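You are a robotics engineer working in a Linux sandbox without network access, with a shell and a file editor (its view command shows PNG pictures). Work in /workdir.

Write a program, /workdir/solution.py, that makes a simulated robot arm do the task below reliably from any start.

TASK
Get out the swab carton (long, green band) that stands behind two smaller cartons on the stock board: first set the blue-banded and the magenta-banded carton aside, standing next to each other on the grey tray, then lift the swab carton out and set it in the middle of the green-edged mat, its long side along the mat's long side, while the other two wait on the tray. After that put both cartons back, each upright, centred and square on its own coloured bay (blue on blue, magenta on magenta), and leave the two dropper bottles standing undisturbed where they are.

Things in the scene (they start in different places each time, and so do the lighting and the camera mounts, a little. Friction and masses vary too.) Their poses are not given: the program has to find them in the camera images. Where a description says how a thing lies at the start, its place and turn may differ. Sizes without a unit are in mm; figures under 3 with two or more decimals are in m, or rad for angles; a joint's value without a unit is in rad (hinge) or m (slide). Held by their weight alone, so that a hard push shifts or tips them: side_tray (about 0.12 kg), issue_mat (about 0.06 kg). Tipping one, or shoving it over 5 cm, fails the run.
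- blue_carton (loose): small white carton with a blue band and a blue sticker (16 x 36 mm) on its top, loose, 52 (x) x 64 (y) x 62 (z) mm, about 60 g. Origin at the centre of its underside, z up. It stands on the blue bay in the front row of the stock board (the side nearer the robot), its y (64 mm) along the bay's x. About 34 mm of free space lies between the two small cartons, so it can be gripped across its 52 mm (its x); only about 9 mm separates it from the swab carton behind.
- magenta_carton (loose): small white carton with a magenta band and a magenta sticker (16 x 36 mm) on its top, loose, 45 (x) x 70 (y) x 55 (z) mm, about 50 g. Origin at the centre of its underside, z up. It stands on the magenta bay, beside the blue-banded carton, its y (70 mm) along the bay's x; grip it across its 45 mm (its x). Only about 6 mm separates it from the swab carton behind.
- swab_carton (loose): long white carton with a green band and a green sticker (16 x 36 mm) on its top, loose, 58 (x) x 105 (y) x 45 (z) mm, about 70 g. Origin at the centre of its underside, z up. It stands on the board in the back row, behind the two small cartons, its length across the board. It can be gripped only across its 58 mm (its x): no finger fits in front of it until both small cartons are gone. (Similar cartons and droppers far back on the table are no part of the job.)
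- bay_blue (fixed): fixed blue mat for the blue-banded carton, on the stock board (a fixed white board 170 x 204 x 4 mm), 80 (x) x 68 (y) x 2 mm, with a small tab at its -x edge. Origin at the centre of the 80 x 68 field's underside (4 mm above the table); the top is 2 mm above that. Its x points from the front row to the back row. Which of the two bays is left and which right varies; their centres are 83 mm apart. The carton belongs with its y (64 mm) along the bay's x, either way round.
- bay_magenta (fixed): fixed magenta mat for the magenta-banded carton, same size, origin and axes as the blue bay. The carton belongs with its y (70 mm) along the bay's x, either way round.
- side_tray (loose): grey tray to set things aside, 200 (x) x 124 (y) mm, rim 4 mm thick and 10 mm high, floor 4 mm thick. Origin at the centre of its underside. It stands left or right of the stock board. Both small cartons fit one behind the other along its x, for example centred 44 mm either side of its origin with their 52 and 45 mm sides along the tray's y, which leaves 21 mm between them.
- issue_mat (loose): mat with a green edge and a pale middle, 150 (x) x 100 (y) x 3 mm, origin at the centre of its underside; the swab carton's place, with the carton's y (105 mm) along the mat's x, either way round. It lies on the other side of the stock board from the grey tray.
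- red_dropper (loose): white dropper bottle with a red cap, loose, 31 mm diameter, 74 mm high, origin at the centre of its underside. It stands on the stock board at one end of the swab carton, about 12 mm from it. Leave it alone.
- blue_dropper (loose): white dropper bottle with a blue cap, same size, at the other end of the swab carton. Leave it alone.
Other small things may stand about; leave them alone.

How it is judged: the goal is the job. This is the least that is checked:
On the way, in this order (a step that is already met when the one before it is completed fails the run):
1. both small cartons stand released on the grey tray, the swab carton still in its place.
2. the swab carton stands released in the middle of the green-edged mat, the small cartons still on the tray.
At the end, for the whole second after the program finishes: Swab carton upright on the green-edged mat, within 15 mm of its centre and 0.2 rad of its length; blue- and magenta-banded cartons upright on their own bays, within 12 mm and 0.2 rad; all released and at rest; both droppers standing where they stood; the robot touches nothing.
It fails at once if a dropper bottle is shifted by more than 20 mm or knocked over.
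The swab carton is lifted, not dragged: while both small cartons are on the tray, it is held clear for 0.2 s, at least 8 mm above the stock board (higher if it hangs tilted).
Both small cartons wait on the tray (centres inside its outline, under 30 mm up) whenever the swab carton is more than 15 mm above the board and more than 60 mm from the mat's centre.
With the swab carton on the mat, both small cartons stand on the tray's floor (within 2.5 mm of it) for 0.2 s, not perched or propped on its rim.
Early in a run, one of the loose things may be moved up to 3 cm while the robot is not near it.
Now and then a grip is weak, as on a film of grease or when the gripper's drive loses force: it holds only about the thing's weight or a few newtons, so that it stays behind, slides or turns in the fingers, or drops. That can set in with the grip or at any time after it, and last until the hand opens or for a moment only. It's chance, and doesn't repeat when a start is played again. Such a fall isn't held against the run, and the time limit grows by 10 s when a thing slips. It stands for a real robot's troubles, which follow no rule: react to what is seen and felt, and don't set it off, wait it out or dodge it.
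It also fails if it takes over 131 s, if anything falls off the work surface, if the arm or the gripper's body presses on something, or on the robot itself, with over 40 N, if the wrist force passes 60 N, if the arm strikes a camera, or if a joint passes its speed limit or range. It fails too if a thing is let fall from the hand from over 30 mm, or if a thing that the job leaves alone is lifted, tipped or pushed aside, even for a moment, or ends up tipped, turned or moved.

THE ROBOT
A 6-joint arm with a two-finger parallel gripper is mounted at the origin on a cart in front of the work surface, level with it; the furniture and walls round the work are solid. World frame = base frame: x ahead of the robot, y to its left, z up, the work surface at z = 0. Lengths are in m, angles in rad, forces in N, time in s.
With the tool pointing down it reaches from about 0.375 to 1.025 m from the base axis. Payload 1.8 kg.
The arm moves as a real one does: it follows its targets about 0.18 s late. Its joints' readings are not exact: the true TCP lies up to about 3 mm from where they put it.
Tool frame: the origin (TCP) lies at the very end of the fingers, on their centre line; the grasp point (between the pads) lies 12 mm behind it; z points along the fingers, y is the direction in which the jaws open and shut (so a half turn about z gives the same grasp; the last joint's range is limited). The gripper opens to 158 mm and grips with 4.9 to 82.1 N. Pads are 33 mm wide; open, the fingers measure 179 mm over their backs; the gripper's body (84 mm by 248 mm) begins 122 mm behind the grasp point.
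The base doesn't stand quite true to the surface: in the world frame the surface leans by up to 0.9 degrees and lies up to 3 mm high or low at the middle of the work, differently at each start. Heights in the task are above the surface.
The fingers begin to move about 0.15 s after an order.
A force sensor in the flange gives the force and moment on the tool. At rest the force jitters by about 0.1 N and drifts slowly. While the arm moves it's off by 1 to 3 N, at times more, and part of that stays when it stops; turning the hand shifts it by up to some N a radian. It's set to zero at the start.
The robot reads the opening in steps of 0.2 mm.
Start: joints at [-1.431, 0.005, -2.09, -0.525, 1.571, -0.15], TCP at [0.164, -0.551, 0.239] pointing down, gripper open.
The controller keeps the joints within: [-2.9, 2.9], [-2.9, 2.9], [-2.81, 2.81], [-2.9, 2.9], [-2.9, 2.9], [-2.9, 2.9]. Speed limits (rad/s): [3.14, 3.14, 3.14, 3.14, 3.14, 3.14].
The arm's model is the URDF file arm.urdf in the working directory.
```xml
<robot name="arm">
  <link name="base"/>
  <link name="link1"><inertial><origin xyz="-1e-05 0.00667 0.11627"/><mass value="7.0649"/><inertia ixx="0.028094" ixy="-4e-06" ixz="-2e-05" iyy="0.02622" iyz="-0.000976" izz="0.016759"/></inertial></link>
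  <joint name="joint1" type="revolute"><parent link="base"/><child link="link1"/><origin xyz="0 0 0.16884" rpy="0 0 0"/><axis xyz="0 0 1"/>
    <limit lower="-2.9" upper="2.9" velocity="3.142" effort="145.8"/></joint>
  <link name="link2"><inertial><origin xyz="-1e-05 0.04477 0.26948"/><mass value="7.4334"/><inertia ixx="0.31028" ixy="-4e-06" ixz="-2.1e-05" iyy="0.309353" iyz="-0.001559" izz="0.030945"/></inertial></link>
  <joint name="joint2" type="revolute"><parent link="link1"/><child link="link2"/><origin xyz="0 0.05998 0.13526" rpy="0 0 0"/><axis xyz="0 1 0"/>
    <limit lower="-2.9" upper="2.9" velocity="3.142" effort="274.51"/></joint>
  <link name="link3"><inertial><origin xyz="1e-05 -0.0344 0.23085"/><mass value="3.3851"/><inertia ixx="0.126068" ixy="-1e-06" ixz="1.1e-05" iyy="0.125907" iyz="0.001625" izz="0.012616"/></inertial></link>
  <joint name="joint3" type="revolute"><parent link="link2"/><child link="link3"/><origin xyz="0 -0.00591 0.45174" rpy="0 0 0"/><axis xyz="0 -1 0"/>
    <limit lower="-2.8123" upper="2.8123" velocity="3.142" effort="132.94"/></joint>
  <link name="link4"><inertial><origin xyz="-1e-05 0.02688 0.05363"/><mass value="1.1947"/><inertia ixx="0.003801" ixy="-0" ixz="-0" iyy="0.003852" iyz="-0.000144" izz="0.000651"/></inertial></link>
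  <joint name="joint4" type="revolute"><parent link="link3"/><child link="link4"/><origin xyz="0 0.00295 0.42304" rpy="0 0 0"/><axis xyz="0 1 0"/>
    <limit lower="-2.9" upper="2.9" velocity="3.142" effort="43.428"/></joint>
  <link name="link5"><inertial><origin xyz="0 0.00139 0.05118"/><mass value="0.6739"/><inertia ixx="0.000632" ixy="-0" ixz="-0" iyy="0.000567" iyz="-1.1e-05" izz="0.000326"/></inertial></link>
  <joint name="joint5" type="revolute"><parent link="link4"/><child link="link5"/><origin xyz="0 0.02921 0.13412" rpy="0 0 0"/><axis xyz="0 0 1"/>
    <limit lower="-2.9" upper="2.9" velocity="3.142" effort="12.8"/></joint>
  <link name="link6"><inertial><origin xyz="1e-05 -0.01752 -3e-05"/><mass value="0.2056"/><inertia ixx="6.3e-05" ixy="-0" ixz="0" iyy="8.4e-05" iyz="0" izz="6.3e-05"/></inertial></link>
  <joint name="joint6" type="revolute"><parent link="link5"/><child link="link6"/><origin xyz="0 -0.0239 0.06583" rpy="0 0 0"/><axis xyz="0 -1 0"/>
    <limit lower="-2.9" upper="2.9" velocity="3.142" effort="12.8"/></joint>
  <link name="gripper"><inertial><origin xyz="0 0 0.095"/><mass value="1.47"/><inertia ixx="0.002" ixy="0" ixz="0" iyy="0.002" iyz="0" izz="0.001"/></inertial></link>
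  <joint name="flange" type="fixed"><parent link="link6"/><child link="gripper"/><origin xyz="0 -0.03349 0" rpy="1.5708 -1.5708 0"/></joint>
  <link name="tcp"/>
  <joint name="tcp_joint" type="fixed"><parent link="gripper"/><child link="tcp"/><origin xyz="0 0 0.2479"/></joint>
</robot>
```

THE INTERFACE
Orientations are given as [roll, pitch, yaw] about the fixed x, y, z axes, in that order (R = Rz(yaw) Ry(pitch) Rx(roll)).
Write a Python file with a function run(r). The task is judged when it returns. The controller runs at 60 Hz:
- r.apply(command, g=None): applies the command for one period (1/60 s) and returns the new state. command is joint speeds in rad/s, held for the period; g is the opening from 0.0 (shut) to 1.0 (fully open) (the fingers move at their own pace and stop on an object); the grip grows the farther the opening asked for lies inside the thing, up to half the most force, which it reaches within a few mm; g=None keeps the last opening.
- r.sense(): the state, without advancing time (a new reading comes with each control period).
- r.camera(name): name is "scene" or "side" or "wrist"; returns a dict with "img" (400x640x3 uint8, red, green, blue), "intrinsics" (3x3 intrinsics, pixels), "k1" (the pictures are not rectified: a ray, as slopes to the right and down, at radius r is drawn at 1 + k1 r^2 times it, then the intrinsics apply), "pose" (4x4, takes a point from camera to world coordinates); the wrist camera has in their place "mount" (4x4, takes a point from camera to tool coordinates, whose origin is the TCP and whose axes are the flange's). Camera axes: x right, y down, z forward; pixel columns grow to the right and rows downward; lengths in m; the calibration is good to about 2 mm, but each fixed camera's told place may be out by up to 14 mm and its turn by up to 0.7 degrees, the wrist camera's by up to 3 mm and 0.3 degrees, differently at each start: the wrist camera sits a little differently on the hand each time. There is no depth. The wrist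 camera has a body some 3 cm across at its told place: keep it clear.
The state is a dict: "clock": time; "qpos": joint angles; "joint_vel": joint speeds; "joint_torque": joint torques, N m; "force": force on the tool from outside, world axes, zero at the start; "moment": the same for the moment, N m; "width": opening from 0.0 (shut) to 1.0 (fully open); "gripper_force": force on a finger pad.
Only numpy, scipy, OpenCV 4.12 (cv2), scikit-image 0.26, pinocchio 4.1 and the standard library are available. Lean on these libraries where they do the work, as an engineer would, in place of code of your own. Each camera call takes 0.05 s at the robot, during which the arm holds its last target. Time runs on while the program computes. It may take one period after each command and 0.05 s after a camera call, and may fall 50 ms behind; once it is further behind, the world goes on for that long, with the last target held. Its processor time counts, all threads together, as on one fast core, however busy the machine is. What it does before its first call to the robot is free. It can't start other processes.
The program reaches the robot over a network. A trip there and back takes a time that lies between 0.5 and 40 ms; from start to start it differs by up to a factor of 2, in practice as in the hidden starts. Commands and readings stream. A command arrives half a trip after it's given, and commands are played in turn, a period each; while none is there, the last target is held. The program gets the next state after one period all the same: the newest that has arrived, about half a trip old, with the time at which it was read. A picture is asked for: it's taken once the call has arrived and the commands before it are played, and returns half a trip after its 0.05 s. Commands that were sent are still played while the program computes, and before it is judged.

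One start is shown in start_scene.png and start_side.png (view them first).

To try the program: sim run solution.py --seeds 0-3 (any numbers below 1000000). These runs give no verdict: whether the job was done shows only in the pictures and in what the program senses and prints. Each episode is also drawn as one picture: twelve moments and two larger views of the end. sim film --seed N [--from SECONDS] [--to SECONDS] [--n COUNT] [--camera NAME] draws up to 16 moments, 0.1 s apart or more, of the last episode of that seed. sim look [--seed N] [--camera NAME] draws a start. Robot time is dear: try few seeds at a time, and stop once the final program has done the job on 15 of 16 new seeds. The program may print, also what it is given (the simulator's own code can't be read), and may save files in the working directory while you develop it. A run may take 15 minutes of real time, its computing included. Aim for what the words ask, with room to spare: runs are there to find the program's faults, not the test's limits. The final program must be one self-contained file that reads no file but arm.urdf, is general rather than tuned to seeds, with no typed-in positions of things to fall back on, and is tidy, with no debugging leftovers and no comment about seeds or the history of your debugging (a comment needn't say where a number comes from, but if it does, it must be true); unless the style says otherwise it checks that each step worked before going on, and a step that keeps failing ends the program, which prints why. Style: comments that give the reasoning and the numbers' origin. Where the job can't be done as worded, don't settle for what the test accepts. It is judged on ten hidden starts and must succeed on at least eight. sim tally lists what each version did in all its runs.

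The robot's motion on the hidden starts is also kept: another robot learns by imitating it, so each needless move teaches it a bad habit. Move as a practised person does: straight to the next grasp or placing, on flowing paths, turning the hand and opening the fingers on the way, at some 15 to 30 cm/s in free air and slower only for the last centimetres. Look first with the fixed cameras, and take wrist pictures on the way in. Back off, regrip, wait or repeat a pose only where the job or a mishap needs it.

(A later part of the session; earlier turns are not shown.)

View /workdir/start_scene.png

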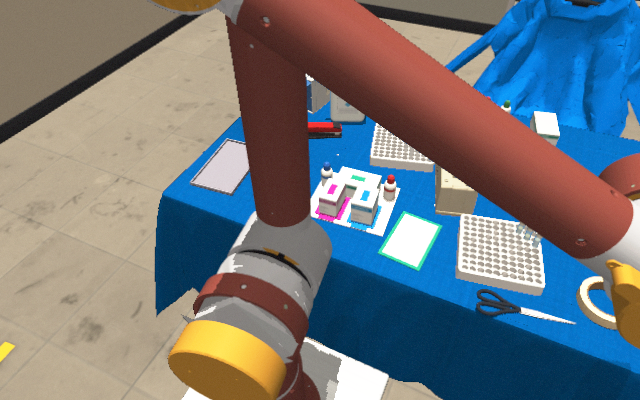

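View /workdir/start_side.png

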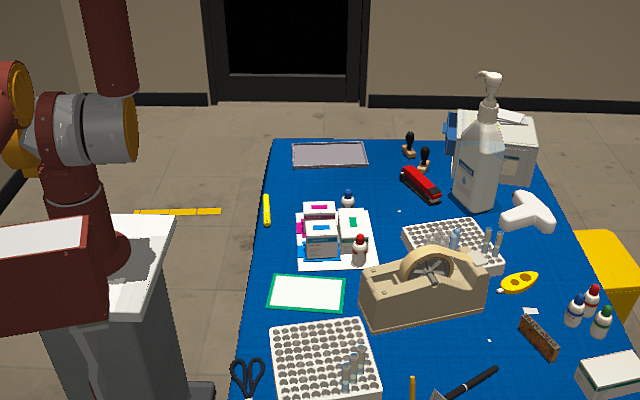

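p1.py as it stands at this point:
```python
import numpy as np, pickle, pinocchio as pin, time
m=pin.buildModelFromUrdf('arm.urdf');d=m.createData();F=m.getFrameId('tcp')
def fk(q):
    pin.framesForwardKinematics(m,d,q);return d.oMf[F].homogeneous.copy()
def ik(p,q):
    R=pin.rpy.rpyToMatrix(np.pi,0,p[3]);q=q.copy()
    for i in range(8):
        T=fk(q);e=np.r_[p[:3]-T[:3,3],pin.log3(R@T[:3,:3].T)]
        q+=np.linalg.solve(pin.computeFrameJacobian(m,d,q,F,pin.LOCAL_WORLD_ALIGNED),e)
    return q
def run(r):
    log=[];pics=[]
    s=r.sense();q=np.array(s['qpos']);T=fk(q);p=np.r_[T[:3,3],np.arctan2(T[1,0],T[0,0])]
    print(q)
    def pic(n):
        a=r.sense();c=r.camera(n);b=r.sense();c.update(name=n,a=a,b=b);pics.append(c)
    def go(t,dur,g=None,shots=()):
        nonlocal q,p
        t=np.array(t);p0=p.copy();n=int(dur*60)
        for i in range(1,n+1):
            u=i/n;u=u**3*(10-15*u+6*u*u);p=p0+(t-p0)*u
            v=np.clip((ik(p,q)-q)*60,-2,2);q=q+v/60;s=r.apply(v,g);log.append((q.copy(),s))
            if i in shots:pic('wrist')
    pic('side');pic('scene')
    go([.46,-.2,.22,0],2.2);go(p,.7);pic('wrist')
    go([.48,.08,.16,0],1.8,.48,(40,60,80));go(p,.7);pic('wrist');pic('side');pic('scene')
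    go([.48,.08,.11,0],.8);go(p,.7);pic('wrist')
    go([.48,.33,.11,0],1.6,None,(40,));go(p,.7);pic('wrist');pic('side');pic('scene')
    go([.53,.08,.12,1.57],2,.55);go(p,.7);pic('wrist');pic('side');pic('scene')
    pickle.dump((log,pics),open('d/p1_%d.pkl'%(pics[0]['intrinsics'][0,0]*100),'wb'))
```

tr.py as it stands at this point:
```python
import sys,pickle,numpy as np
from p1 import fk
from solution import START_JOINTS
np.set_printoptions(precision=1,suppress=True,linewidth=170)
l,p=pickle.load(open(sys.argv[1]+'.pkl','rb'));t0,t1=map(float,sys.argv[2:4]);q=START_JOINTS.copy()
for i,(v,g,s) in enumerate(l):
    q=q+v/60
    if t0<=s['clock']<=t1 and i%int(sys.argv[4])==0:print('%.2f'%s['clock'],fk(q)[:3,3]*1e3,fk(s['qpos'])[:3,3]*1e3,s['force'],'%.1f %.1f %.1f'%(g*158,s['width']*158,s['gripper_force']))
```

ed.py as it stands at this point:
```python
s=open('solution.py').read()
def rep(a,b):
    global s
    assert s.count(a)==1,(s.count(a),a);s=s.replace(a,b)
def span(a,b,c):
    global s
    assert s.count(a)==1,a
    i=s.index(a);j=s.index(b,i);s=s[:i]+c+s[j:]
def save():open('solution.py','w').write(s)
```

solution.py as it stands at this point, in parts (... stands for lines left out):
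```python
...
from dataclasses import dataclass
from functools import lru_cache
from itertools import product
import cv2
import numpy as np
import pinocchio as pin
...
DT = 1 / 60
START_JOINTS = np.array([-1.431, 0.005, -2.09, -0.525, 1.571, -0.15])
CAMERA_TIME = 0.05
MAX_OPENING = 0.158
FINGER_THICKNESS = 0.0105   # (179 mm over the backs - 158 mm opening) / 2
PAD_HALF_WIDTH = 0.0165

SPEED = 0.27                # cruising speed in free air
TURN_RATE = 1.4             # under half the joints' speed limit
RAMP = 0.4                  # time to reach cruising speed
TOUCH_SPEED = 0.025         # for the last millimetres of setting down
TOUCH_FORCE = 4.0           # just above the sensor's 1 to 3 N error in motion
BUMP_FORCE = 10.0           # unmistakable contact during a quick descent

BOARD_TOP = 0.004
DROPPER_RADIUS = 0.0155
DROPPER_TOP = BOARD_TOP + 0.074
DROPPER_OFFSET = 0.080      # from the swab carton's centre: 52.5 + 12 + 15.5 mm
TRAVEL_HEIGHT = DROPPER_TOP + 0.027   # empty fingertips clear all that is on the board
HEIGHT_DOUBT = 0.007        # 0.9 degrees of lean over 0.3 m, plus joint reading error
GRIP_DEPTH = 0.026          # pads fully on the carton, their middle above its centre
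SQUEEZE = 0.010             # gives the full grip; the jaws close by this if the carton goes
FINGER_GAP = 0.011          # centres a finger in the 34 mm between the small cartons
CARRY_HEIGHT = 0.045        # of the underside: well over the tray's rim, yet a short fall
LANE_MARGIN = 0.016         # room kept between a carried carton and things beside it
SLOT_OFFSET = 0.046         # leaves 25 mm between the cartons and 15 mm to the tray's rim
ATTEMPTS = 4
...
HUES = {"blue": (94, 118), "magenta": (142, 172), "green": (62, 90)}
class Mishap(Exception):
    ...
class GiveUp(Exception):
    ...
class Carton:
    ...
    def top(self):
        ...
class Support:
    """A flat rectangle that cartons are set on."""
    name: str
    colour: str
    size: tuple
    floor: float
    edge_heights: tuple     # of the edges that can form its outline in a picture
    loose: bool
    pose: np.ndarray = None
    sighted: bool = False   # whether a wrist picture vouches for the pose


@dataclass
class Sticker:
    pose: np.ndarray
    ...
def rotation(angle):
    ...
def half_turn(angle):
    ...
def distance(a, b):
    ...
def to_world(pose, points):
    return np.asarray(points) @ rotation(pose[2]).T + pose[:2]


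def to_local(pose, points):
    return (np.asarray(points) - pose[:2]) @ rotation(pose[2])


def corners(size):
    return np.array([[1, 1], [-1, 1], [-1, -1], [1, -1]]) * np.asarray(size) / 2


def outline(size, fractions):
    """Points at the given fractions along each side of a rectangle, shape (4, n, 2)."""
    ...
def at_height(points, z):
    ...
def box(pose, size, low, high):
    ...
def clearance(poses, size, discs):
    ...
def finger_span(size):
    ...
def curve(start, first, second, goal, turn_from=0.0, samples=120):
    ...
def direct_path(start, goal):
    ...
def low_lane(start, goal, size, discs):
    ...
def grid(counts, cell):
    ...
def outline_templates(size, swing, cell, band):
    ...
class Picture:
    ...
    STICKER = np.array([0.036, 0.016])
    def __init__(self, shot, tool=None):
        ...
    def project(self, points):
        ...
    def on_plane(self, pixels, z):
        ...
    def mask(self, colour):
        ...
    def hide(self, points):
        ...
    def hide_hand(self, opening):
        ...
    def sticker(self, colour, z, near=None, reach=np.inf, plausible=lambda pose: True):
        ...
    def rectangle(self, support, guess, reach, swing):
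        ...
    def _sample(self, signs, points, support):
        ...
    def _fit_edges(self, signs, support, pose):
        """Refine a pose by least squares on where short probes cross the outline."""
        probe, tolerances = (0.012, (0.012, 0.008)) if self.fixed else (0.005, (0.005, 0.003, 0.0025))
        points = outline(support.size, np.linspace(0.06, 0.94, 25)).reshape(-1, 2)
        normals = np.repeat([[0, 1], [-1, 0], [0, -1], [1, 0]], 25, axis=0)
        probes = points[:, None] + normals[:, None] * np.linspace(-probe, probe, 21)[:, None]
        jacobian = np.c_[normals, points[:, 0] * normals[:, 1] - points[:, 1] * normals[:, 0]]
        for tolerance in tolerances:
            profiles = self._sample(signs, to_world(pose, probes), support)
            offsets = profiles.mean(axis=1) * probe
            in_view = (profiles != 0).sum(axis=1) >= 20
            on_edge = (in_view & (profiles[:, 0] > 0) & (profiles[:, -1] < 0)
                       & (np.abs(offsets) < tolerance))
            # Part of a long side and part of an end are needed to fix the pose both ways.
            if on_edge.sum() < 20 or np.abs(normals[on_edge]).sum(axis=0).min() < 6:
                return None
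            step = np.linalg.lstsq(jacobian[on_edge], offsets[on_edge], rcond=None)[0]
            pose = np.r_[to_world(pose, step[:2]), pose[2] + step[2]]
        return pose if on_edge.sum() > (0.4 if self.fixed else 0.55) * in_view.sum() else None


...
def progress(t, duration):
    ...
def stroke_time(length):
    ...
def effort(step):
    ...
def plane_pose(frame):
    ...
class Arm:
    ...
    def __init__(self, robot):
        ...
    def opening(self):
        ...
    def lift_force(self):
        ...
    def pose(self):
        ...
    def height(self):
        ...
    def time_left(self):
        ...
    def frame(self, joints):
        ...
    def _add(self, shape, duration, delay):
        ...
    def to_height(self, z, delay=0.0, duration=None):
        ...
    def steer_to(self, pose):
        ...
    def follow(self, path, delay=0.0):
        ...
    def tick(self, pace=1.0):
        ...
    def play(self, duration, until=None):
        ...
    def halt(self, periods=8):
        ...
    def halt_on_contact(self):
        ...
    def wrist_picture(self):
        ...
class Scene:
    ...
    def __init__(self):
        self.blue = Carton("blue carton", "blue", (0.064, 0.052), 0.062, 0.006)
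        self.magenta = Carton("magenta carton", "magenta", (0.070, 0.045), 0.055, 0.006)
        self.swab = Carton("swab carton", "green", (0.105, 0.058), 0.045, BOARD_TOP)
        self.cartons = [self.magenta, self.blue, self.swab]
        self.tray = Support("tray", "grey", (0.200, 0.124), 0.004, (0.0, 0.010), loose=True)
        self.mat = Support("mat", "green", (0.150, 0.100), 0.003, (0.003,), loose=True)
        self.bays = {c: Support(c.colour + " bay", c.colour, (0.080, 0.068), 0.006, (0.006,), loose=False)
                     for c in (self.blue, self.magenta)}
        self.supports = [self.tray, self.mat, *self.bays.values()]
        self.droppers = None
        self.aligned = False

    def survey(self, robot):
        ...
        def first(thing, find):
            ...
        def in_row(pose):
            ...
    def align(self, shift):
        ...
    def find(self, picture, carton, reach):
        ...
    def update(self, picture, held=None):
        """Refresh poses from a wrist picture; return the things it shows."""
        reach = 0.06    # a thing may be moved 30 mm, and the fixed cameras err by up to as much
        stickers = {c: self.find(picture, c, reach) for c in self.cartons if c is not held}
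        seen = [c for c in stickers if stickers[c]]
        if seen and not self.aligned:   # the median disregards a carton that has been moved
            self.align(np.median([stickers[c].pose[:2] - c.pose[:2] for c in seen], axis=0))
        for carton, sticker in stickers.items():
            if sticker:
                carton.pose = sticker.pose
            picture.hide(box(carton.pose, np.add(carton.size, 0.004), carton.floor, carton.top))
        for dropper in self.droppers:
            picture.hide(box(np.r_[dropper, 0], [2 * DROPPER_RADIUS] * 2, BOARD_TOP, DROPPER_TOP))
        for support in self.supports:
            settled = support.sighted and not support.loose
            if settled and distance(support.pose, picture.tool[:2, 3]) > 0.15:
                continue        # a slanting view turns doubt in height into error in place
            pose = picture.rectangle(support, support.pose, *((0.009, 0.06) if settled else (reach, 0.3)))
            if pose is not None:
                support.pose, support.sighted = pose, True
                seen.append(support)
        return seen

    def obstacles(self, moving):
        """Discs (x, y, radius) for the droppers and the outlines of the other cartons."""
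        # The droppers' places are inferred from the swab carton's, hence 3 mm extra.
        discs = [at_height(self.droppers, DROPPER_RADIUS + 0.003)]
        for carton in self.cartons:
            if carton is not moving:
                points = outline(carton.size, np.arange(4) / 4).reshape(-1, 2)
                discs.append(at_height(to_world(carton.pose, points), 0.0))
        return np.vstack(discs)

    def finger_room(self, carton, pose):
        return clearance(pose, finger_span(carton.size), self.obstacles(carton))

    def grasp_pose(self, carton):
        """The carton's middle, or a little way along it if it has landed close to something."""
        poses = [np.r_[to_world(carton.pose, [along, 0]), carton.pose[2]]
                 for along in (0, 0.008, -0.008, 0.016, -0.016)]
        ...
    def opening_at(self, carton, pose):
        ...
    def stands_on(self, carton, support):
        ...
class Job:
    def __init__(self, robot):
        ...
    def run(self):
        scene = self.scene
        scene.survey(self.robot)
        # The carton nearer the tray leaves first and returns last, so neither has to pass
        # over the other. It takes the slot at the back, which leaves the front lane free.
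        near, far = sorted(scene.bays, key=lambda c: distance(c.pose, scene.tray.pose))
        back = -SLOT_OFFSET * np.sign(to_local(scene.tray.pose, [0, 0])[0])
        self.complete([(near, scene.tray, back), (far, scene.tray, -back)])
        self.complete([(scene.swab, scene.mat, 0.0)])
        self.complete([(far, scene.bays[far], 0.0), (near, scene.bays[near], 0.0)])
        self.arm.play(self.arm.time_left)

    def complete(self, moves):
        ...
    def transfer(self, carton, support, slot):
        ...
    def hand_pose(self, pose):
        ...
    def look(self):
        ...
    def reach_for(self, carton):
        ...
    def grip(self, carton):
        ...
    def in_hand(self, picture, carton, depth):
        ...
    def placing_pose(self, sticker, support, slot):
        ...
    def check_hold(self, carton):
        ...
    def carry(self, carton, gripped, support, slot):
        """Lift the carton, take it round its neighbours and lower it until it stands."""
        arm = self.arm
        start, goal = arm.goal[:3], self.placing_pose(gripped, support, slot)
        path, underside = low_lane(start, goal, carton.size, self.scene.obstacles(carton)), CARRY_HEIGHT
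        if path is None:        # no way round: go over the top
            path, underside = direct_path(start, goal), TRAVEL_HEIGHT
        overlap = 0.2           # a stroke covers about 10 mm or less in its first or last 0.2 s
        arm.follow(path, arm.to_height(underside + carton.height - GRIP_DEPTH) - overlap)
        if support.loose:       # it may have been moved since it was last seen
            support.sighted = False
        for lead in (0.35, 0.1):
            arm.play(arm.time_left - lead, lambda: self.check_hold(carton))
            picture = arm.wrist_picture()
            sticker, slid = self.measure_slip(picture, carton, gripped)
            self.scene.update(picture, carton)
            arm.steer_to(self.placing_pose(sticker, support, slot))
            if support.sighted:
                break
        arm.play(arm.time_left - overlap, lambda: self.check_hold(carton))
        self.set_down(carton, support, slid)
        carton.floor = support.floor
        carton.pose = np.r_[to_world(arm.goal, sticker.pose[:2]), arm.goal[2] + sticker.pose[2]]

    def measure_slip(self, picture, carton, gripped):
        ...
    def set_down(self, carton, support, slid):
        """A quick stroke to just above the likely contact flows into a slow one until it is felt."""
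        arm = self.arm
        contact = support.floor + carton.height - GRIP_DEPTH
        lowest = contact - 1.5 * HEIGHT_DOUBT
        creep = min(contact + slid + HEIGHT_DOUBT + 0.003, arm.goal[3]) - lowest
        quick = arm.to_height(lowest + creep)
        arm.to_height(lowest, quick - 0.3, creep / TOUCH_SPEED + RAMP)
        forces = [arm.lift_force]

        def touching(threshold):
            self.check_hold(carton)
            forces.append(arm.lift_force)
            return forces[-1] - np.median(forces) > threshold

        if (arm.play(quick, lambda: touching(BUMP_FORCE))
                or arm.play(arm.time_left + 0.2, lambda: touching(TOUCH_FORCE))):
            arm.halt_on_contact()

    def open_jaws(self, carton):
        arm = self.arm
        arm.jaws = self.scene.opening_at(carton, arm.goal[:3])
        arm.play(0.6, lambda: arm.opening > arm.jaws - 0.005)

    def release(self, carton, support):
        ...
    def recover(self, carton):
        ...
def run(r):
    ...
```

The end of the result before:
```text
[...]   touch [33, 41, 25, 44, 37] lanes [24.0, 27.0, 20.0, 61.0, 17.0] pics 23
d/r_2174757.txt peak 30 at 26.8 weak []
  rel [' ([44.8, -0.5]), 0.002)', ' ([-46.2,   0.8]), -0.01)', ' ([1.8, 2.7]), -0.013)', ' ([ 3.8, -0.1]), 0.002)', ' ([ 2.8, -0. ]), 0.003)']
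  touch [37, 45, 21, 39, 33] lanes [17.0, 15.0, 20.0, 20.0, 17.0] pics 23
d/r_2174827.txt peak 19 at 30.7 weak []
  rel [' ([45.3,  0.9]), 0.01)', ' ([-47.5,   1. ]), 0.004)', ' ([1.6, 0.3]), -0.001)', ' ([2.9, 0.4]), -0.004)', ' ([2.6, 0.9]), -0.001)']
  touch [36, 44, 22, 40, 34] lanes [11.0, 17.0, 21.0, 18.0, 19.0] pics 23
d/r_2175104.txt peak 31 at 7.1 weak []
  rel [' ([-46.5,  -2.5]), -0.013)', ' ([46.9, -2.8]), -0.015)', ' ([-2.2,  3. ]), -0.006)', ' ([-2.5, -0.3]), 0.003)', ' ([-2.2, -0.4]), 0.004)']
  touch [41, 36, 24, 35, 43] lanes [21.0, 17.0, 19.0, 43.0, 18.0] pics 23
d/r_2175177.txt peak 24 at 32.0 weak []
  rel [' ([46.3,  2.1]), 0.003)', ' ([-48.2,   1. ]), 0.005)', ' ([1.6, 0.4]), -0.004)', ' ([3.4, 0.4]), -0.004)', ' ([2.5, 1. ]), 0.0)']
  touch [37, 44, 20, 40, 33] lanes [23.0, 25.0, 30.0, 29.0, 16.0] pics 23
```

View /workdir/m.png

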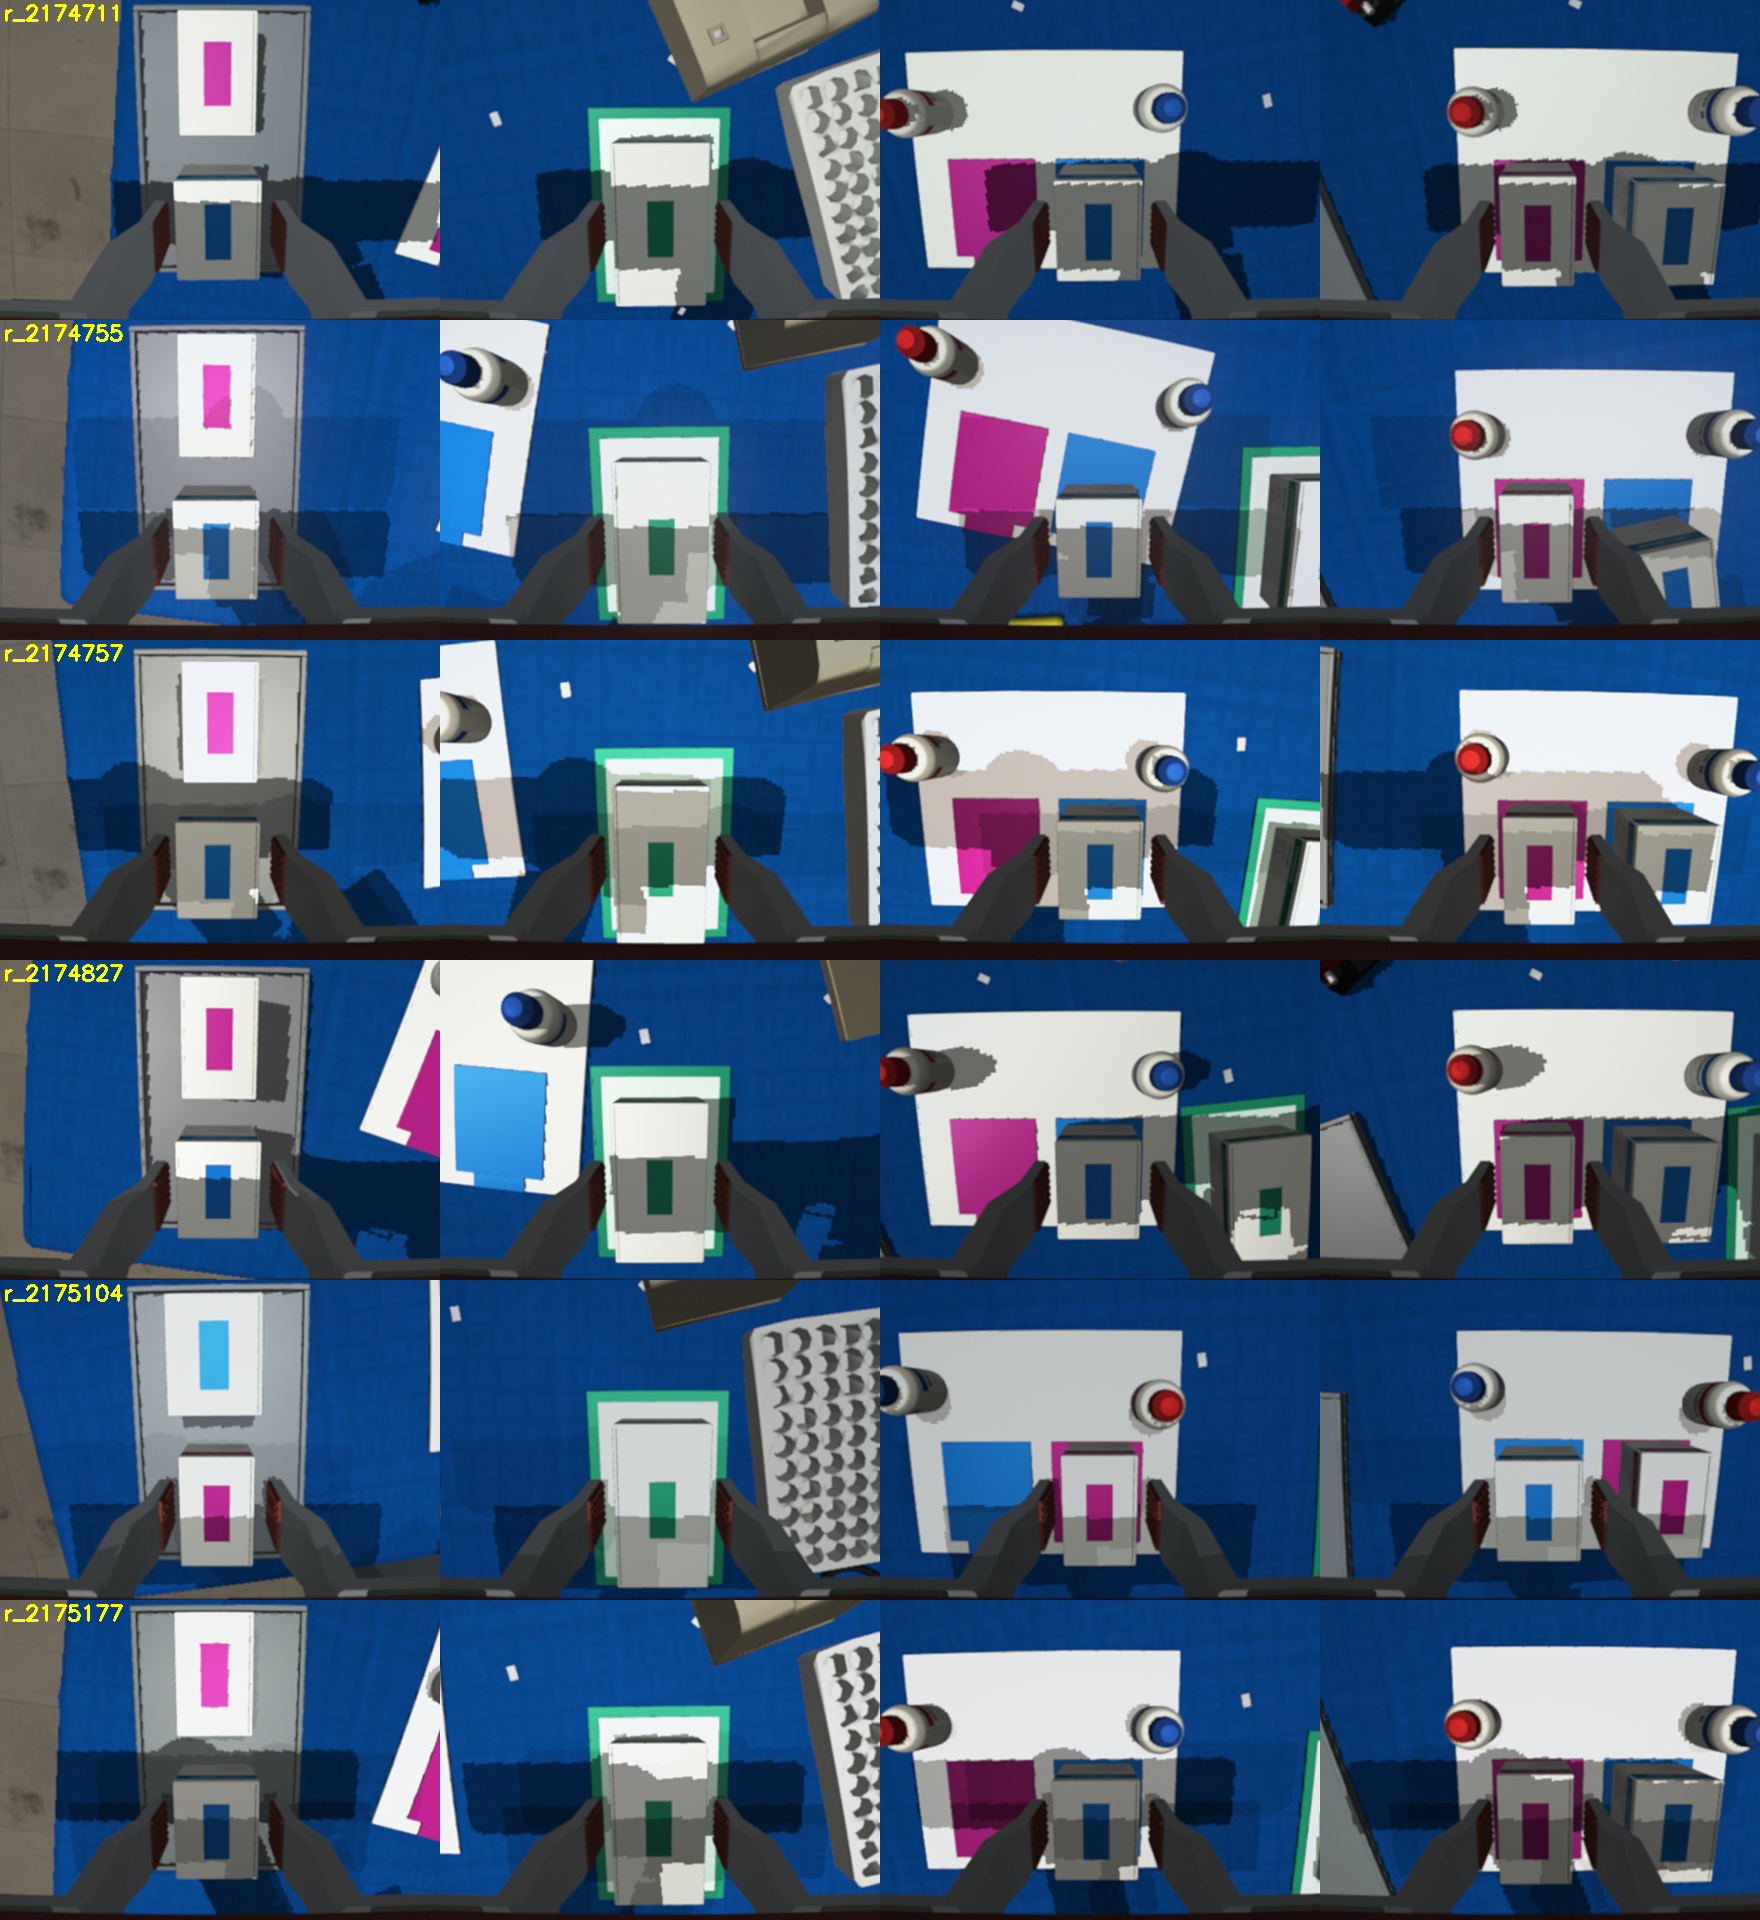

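```bash
cd /workdir; head -3 d/r_2174755.txt; grep -E "rectangle \('(blue|magenta) bay', \(" d/r_2174755.txt; cat > t3.py <<'E'
from solution import *
import pickle,glob
from p1 import fk
np.set_printoptions(precision=1,suppress=True,linewidth=200)
I=[]
for f in sorted(glob.glob('d/r_217*.pkl'))+['d/r_2169392.pkl','d/r_2169491.pkl']:
    l,p=pickle.load(open(f,'rb'))
    class R:
        def camera(s,n):return p[0] if n=='side' else p[1]
    S=Scene();S.survey(R());row=[]
    for c in p[2:4]+p[7:8]:
        P=Picture(c,fk(c['a']['qpos']));P.hide_hand(c['a']['width']*.158);S.update(P)
        for d in S.droppers:
            g=to_world(np.r_[d,S.swab.pose[2]],grid((35,35),.001))
            m=P.project(at_height(g.reshape(-1,2),.07)).astype(np.float32).reshape(g.shape)
            v=cv2.remap(c['img'],m,None,1);print(np.median(cv2.cvtColor(v,cv2.COLOR_RGB2HSV)[33:38,33:38],(0,1)),end=' ')
            v[35,35]=255;row.append(v[...,::-1])
    print(np.median(P.hsv[:300][P.mask('blue')[:300]>0],0));I.append(np.hstack(row))
cv2.imwrite('m.png',cv2.resize(np.vstack(I),None,fx=2.5,fy=2.5))
E
python3 t3.py
```

View /workdir/m.png

```text
0.10 sticker ('magenta', (([ 0.4937,  0.1657, -0.2146]), ([35.3283, 15.9816]))) 0ms
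0.10 sticker ('blue', (([ 0.4815,  0.0838, -0.1929]), ([35.3912, 16.082 ]))) 3ms
0.10 sticker ('green', (([0.5565, 0.1115, 1.4245]), ([35.4141, 14.636 ]))) 0ms
6.15 rectangle ('blue bay', ([0.4586, 0.0844, 0.0521])) 0ms
6.15 rectangle ('magenta bay', ([ 0.5021,  0.1661, -0.1491])) 0ms
15.91 rectangle ('magenta bay', ([ 0.5   ,  0.1652, -0.1513])) 0ms
17.04 rectangle ('magenta bay', ([ 0.4996,  0.1663, -0.1546])) 1ms
25.62 rectangle ('magenta bay', ([ 0.4997,  0.1665, -0.1542])) 0ms
26.94 rectangle ('magenta bay', ([ 0.4989,  0.1663, -0.1573])) 0ms
31.53 rectangle ('magenta bay', ([ 0.5006,  0.1662, -0.157 ])) 0ms
[  0. 202. 110.] [109. 144. 123.] [  0. 201. 161.] [ 68.  13. 185.] [  0. 201. 130.] [104.  15. 177.] [106. 241. 126.]
[  0. 207. 141.] [110. 189. 161.] [179. 186. 120.] [110. 174. 117.] [  0. 201. 112.] [110. 171. 123.] [107. 235. 134.]
[108. 197. 210.] [  0. 204. 225.] [108. 198. 202.] [  0. 199. 238.] [109. 200. 122.] [  0. 200. 237.] [106. 238. 149.]
[  0. 205.  90.] [109. 201. 119.] [  0. 208.  86.] [109. 202. 134.] [  0. 207.  92.] [109. 201. 150.] [106. 242. 118.]
[109. 206.  80.] [  0. 205. 205.] [110. 134. 102.] [  0. 208. 130.] [110. 187. 102.] [  0. 207. 188.] [106. 241. 123.]
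[  0. 207. 128.] [110. 157. 152.] [  0. 205. 166.] [110. 204. 125.] [  0. 207. 140.] [110. 203. 126.] [106. 240. 134.]
[110. 143. 128.] [  0. 207. 158.] [110. 133. 113.] [  0. 181. 205.] [110. 137. 136.] [  0. 194. 195.] [106. 221. 121.]
[  0. 203. 138.] [109. 197. 198.] [  0. 201. 221.] [109. 197. 166.] [  0. 201. 223.] [109. 197. 152.] [106. 240. 130.]
```

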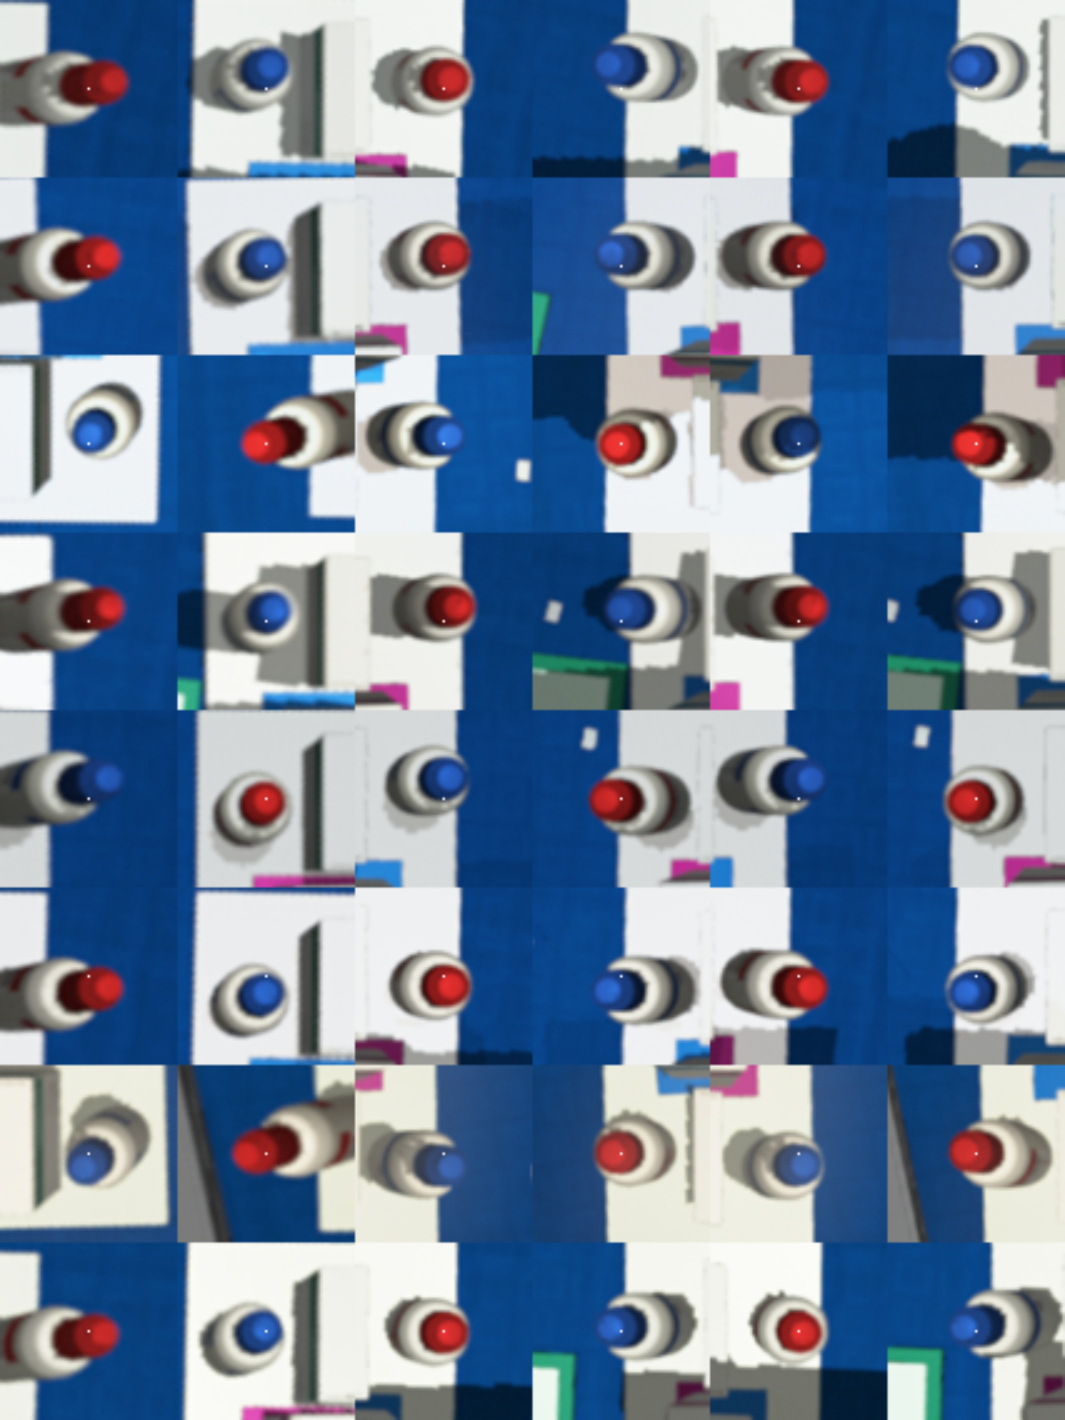

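```bash
cd /workdir; cat > t4.py <<'E'
import glob,re,sys,os,numpy as np
from solution import half_turn
for f in sorted(glob.glob('d/r_*.txt'),key=os.path.getmtime)[-int(sys.argv[1]):]:
    print(f)
    for n in('tray','mat','magenta bay'):
        R=[(float(l.split()[0]),*eval(re.search(r'\[.*\]',l)[0])) for l in open(f) if "rectangle ('%s', ("%n in l]
        if not R: print(n,'NONE');continue
        R=np.array(R);R[:,3]=half_turn(R[:,3]);D=R[:,1:]-np.median(R[:,1:],0)
        print('  ',n,' '.join('%.0f:%.0f/%.0f'%(t,np.hypot(*d[:2])*1e3,d[2]*100) for t,d in zip(R[:,0],D)))
E
python3 t4.py 6; python3 tr.py d/r_2175104 6.5 7.4 1
```

```text
d/r_2174711.txt
   tray 0:14/-2 3:9/-0 4:4/0 5:3/-0 6:1/-0 8:3/0 10:5/0 12:0/0 14:3/-0 24:2/-0 25:3/0 26:4/-0 30:2/0 31:3/0 32:3/-0 33:4/0
   mat 0:6/-2 3:4/1 4:1/0 10:1/0 11:0/0 19:2/-0 21:1/-0 26:3/0 28:2/0
   magenta bay 6:1/0 10:2/-1 12:0/-0 16:2/-0 17:1/0 26:1/0 28:3/-1 32:0/0
d/r_2174755.txt
   tray 0:16/-2 3:16/-1 4:17/-0 5:4/-0 6:3/0 8:1/0 10:3/0 12:1/0 14:1/0 23:2/0 24:1/-0 26:2/-0 29:2/0 30:2/0 32:0/-0 33:2/-1
   mat 0:8/-3 3:1/-0 4:2/0 5:0/0 10:0/-0 11:0/-0 19:1/-1 20:1/0 26:2/1 27:1/0 33:2/1
   magenta bay 6:2/1 16:1/0 17:0/-0 26:0/0 27:1/-0 32:1/-0
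d/r_2174757.txt
   tray 0:47/0 3:3/0 4:3/0 5:2/-0 6:2/-0 7:1/0 9:1/0 10:1/-0 12:1/0 13:1/-0 23:1/-0 24:1/-0 26:1/-0 29:1/0 30:1/0 31:1/-0 33:1/0
   mat 0:10/-0 3:3/0 4:1/0 5:1/-0 9:0/-1 10:0/-0 19:1/-1 20:4/0 26:2/-1 27:2/1 31:5/0 33:2/0
   magenta bay 6:9/0 12:2/-0 15:11/1 17:11/-1 26:1/0 27:2/0 31:1/-0
d/r_2174827.txt
   tray 0:21/1 3:5/0 4:4/0 5:4/-0 6:4/0 7:2/-1 9:2/0 10:3/0 12:2/0 13:1/-0 15:4/0 18:1/-0 21:2/-0 23:1/-0 24:0/-0 25:2/0 27:1/-0 28:1/0 29:1/-0 31:2/-0
   mat 0:21/2 3:1/1 4:2/-0 5:2/1 9:1/0 10:2/-0 12:2/1 18:2/-1 19:2/-0 21:4/-0 24:2/-0 25:1/0 31:1/1
   magenta bay 6:2/-0 12:2/0 15:5/2 16:7/-1 24:1/0 25:1/0 29:0/-1
d/r_2175104.txt
   tray 0:39/-2 3:19/-1 4:16/-0 5:4/-0 6:3/-0 7:4/1 9:6/1 12:1/-1 13:2/1 23:1/0 24:2/1 26:2/-0 29:2/1 30:2/1 31:1/-0 33:2/0
   mat 0:20/2 3:1/-0 4:1/1 9:1/-0 10:1/-0 19:0/-0 20:1/0 26:4/1 27:1/1
   magenta bay 12:1/1 17:12/0 26:1/-0
d/r_2175177.txt
   tray 0:16/0 3:6/0 4:3/0 5:3/-0 6:2/-0 7:2/-0 9:3/-0 12:0/0 13:3/-0 15:1/0 23:3/-0 24:4/0 25:2/0 28:2/0 30:2/0 31:2/-0 32:3/-1
   mat 0:33/-0 3:1/0 4:1/-0 9:0/0 10:0/0 18:3/-0 20:2/0 25:3/-0 27:2/0
   magenta bay 6:1/0 9:1/0 12:1/-0 15:2/0 16:1/-0 25:0/-0 27:2/0 31:0/-0
6.51 [521.7 388.7  52.4] [519.1 385.1  70.5] [-5.   0.8 -0.8] 42.0 51.8 41.0
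6.53 [521.7 388.7  51.1] [519.  385.2  68.3] [-5.7 -0.5 -1. ] 42.0 51.8 41.0
6.54 [521.7 388.7  50. ] [518.8 385.3  66. ] [-5.7 -0.9 -0.7] 42.0 51.8 41.0
6.56 [521.7 388.7  49.1] [518.7 385.4  63.8] [-6.  -1.4 -1.4] 42.0 51.8 41.0
6.58 [521.7 388.7  48.5] [518.7 385.5  61.6] [-5.2 -1.5 -2.1] 42.0 51.8 41.0
6.59 [521.7 388.7  48. ] [518.9 385.7  59.6] [-5.8 -1.9 -2.7] 42.0 51.8 41.0
6.61 [521.7 388.7  47.6] [519.1 385.9  57.8] [-5.3 -1.7 -2.7] 42.0 51.8 41.0
6.62 [521.7 388.7  47.3] [519.5 386.2  56.1] [-5.4 -1.9 -2.6] 42.0 51.8 41.0
6.64 [521.7 388.7  46.9] [519.8 386.4  54.7] [-5.7 -1.2 -2.5] 42.0 51.8 41.0
6.66 [521.7 388.7  46.5] [520.2 386.6  53.4] [-5.6 -0.5 -1.9] 42.0 51.8 41.0
6.67 [521.7 388.7  46.1] [520.5 386.7  52.3] [-4.7 -0.8 -1.7] 42.0 51.8 41.0
6.69 [521.7 388.7  45.7] [520.8 386.9  51.3] [-4.5 -0.7 -1.6] 42.0 51.8 41.0
6.71 [521.7 388.7  45.3] [521.  387.1  50.5] [-4.8 -0.3 -1.4] 42.0 51.8 41.0
6.72 [521.7 388.7  44.9] [521.2 387.3  49.7] [-4.3 -0.  -1.5] 42.0 51.8 41.0
6.74 [521.7 388.7  44.5] [521.4 387.5  49. ] [-4.3 -0.2 -1.5] 42.0 51.8 41.0
6.76 [521.7 388.7  44. ] [521.6 387.6  48.5] [-4.6 -0.6 -1.9] 42.0 51.8 41.0
6.78 [521.7 388.7  43.6] [521.8 387.8  48. ] [-4.5 -0.5 -0.9] 42.0 51.8 41.0
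6.79 [521.7 388.7  43.2] [522.  388.   47.6] [-4.6 -0.8 -0.2] 42.0 51.8 41.0
6.81 [521.7 388.7  42.8] [522.2 388.2  47.3] [-4.3 -0.6 -0.2] 42.0 51.8 41.0
6.83 [521.7 388.7  42.4] [522.5 388.3  47. ] [-4.6 -0.7 -0.5] 42.0 51.8 41.0
6.84 [521.7 388.7  42. ] [522.7 388.5  46.7] [-4.6 -0.7 -0.6] 42.0 51.8 41.0
6.86 [521.7 388.7  41.5] [522.9 388.6  46.4] [-4.4 -0.8 -0.5] 42.0 51.8 41.0
6.88 [521.7 388.7  41.1] [523.1 388.7  46.1] [-4.6 -0.9 -0.6] 42.0 51.8 41.0
6.89 [521.7 388.7  40.7] [523.2 388.8  45.8] [-4.9 -1.2 -0.6] 42.0 51.8 41.0
6.91 [521.7 388.7  40.3] [523.3 388.9  45.5] [-5.  -1.3 -0.9] 42.0 51.8 41.0
6.92 [521.7 388.7  39.9] [523.4 389.   45.1] [-4.6 -0.7 -0.1] 42.0 51.8 41.0
6.94 [521.7 388.7  39.5] [523.4 389.1  44.8] [-4.4 -0.1 -0.1] 42.0 51.8 41.0
6.96 [521.7 388.7  39. ] [523.4 389.1  44.3] [-4.6 -0.4  0.2] 42.0 51.8 41.0
6.97 [521.7 388.7  38.6] [523.4 389.1  43.9] [-4.8 -0.7  0.1] 42.0 51.8 41.0
6.99 [521.7 388.7  38.2] [523.2 389.   43.4] [-5.  -0.8 -0.1] 42.0 51.8 41.0
7.01 [521.7 388.7  37.8] [523.1 388.9  42.9] [-5.4 -0.4 -0.3] 42.0 51.8 41.0
7.03 [521.7 388.7  37.4] [522.9 388.9  42.3] [-5.3 -0.5 -0.5] 42.0 51.8 41.0
7.04 [521.7 388.7  37. ] [522.8 388.8  41.8] [-5.5 -0.5 -0.2] 42.0 51.8 41.0
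7.06 [521.7 388.7  36.5] [522.7 388.9  41.3] [-18.4  -4.9  25.1] 42.0 51.8 41.1
7.08 [521.7 388.7  37. ] [523.  389.   41.4] [-5.2 -0.8  1.5] 74.0 51.8 41.1
7.09 [521.7 388.7  38.9] [523.2 389.1  41.4] [-8.9 -2.1  6.7] 74.0 51.8 41.0
7.11 [521.7 388.7  40.9] [523.6 389.3  41.4] [-8.4 -1.6 10.1] 74.0 51.8 41.0
7.12 [521.7 388.7  41.3] [523.9 389.5  41.3] [-7.9 -2.2 11.5] 74.0 51.8 41.0
7.14 [521.7 388.7  41.3] [524.2 389.7  41.3] [-7.4 -2.1 10.9] 74.0 51.8 41.0
7.16 [521.7 388.7  41.3] [524.4 389.8  41.4] [-7.4 -2.2 11.8] 74.0 51.8 41.0
7.17 [521.7 388.7  41.3] [524.4 389.8  41.4] [-7. -2. 10.] 74.0 51.8 41.0
7.19 [521.7 388.7  41.3] [524.4 389.8  41.4] [-5.6 -1.3  7.1] 74.0 51.8 41.0
7.21 [521.7 388.7  41.3] [524.4 389.8  41.4] [-6.3 -1.8  8.7] 74.0 51.8 41.0
7.22 [521.7 388.7  41.3] [524.2 389.8  41.2] [-4.2 -0.3  1.6] 74.0 53.0 0.0
7.24 [521.7 388.7  41.3] [523.8 389.7  40.8] [-4.8  0.1  0.2] 74.0 55.3 0.0
7.26 [521.7 388.7  41.3] [523.3 389.4  40.2] [-4.4 -0.1 -0. ] 74.0 58.3 0.0
7.28 [521.7 388.7  41.3] [522.7 389.   39.5] [-4.8 -1.  -1. ] 74.0 62.0 0.0
7.29 [521.7 388.7  41.3] [522.2 388.7  39.1] [-5.4 -1.1 -1. ] 74.0 65.6 0.0
7.31 [521.7 388.7  41.3] [522.  388.5  38.9] [-5.6 -0.9 -1.1] 74.0 68.1 0.0
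7.33 [521.7 388.7  41.3] [522.  388.5  38.9] [-5.7 -0.8 -1.2] 74.0 69.9 0.0
7.39 [521.7 388.7  41.3] [523.  389.2  40.1] [-4.3  0.1  1.1] 74.0 72.9 0.0
```

```bash
cd /workdir; python3 - <<'E'
from ed import *
span("            # Part of a long side and part","            step = np.linalg",'''            # Part of a long side and part of an end fix the pose both ways. A bay must show
            # both ends, or the edge of its tab could pass for one.
            sides, ends = on_edge.reshape(2, 2, -1).sum(axis=2).T
            if (on_edge.sum() < 20 or min(sides.sum(), ends.sum()) < 6
                    or (support.is_bay and ends.min() < 3)):
                return None
''')
rep("    loose: bool\n","    is_bay: bool = False\n")
import ed
ed.s=ed.s.replace(", loose=True","").replace("loose=False","is_bay=True")
rep("        if support.loose:       # it may","        if not support.is_bay:  # it is loose and may")
span("        for support in self.supports:\n            settled","    def obstacles",'''        for support in (self.tray, self.mat):
            pose = picture.rectangle(support, support.pose, reach, 0.3)
            if pose is not None:
                support.pose, support.sighted = pose, True
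        self.update_bays(picture)
        return seen

    def update_bays(self, picture):
        """Fit the magenta bay; the blue one, easily confused with the cloth, follows from it."""
        magenta, blue = self.bays[self.magenta], self.bays[self.blue]
        # A slanting view turns doubt in height into error in place, so steep views prevail.
        slant = max(distance(magenta.pose, picture.pose[:2, 3]), 0.12)
        if slant > self.bay_slant:
            return
        pose = picture.rectangle(magenta, magenta.pose, 0.04, 0.18)
        if pose is not None:
            side = np.sign(to_local(magenta.pose, blue.pose[:2])[1])
            magenta.pose, blue.pose = pose, np.r_[to_world(pose, [0, side * BAY_PITCH]), pose[2]]
            magenta.sighted = blue.sighted = True
            self.bay_slant = slant

''')
rep("return the things it shows","return the cartons seen standing")
rep("        self.aligned = False\n","        self.aligned = False\n        self.bay_slant = np.inf\n")
rep("DROPPER_RADIUS = ","BAY_PITCH = 0.083\nDROPPER_RADIUS = ")
rep("TOUCH_SPEED = 0.025 ","TOUCH_SPEED = 0.018 ")
rep("HEIGHT_DOUBT + 0.003, arm","HEIGHT_DOUBT, arm")
rep('''        return np.vstack(discs)
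''','''        return np.vstack(discs)

    def fence(self, support):
        """Discs in a line 20 mm behind the tray or mat, where the table's clutter may begin."""
        if support.is_bay:
            return np.empty((0, 3))
        behind = far_end(support.pose) * (support.size[0] / 2 + 0.02)
        return at_height(to_world(support.pose, [[behind, y] for y in np.linspace(-0.09, 0.09, 10)]), 0.0)
''')
rep("def corners(",'''def far_end(pose):
    """+1 if the heading points away from the robot, else -1."""
    return -np.sign(to_local(pose, [0, 0])[0])


def corners(''')
rep("back = -SLOT_OFFSET * np.sign(to_local(scene.tray.pose, [0, 0])[0])","back = SLOT_OFFSET * far_end(scene.tray.pose)")
rep("        path, underside = low_lane(start, goal, carton.size, self.scene.obstacles(carton)), CARRY_HEIGHT","        discs = np.vstack([self.scene.obstacles(carton), self.scene.fence(support)])\n        path, underside = low_lane(start, goal, carton.size, discs), CARRY_HEIGHT")
rep("        arm.jaws = self.scene.opening_at(carton, arm.goal[:3])\n","        # At most 8 mm a side, which keeps the fingers within the mat's outline.\n        arm.jaws = min(self.scene.opening_at(carton, arm.goal[:3]), carton.size[1] + 0.016)\n")
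save()
E
cat > t5.py <<'E'
from solution import *
import pickle,glob,re
from p1 import fk
np.set_printoptions(precision=1,suppress=True,linewidth=200)
for f in sorted(glob.glob('d/r_217*.pkl'))+['d/r_2169392.pkl','d/r_2169491.pkl']:
    l,p=pickle.load(open(f,'rb'))
    class R:
        def camera(s,n):return p[0] if n=='side' else p[1]
    S=Scene();S.survey(R());o=[]
    for c in p[2:]:
        if c['name']!='wrist':continue
        P=Picture(c,fk(c['a']['qpos']));P.hide_hand(c['a']['width']*.158);held=None
        if c['b']['gripper_force']>5:
            held=min(S.cartons,key=lambda k:abs(k.size[1]-c['b']['width']*.158));Job.in_hand(None,P,held,.026)
        b=S.bays[S.magenta];old=b.pose;S.update(P,held)
        if held:held.pose=plane_pose(P.tool)
        else:
          for k in S.cartons:
            s=S.find(P,k,.2)
            if s:k.pose=s.pose
        if b.pose is not old:o.append('%.0f(%.2f)%s'%(c['a']['clock'],S.bay_slant,b.pose*[1e3,1e3,100]))
    print(*o)
E
python3 t5.py
```

```text
6(0.19)[535.4 231.5 -17.9] 12(0.15)[535.3 232.1 -18.4] 16(0.12)[535.8 230.8 -18. ] 17(0.12)[535.6 231.1 -17.9] 32(0.12)[534.6 232.3 -17.9]
6(0.20)[502.1 166.1 -14.9] 12(0.16)[501.6 166.7 -14.9] 16(0.12)[499.8 166.1 -15.5] 17(0.12)[499.6 166.3 -15.5] 31(0.12)[500.6 166.2 -15.7]
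12(0.15)[484.1 192.4   9.3] 31(0.12)[483.3 192.5   9. ]
6(0.13)[536.2 203.3 -15.5] 12(0.12)[535.6 203.4 -15. ] 15(0.12)[539.1 199.8 -14. ] 29(0.12)[535.7 201.5 -16. ]
19(0.15)[482.1  92.8 309.8] 26(0.12)[483.9  90.1 309.9]
6(0.16)[517.2 214.   -9.7] 12(0.12)[517.4 214.7  -9.9] 15(0.12)[516.6 213.1  -9.3] 16(0.12)[516.2 213.6  -9.9] 31(0.12)[516.8 214.6  -9.9]
3(0.13)[478.2 112.4 330.1] 15(0.12)[481.9 111.4 330.5] 16(0.12)[481.7 111.3 330.9] 25(0.12)[479.1 111.7 330.7]
3(0.12)[502.2  15.9 307.9] 22(0.12)[500.6  15.  309.4] 29(0.12)[502.   17.  308.1]
```

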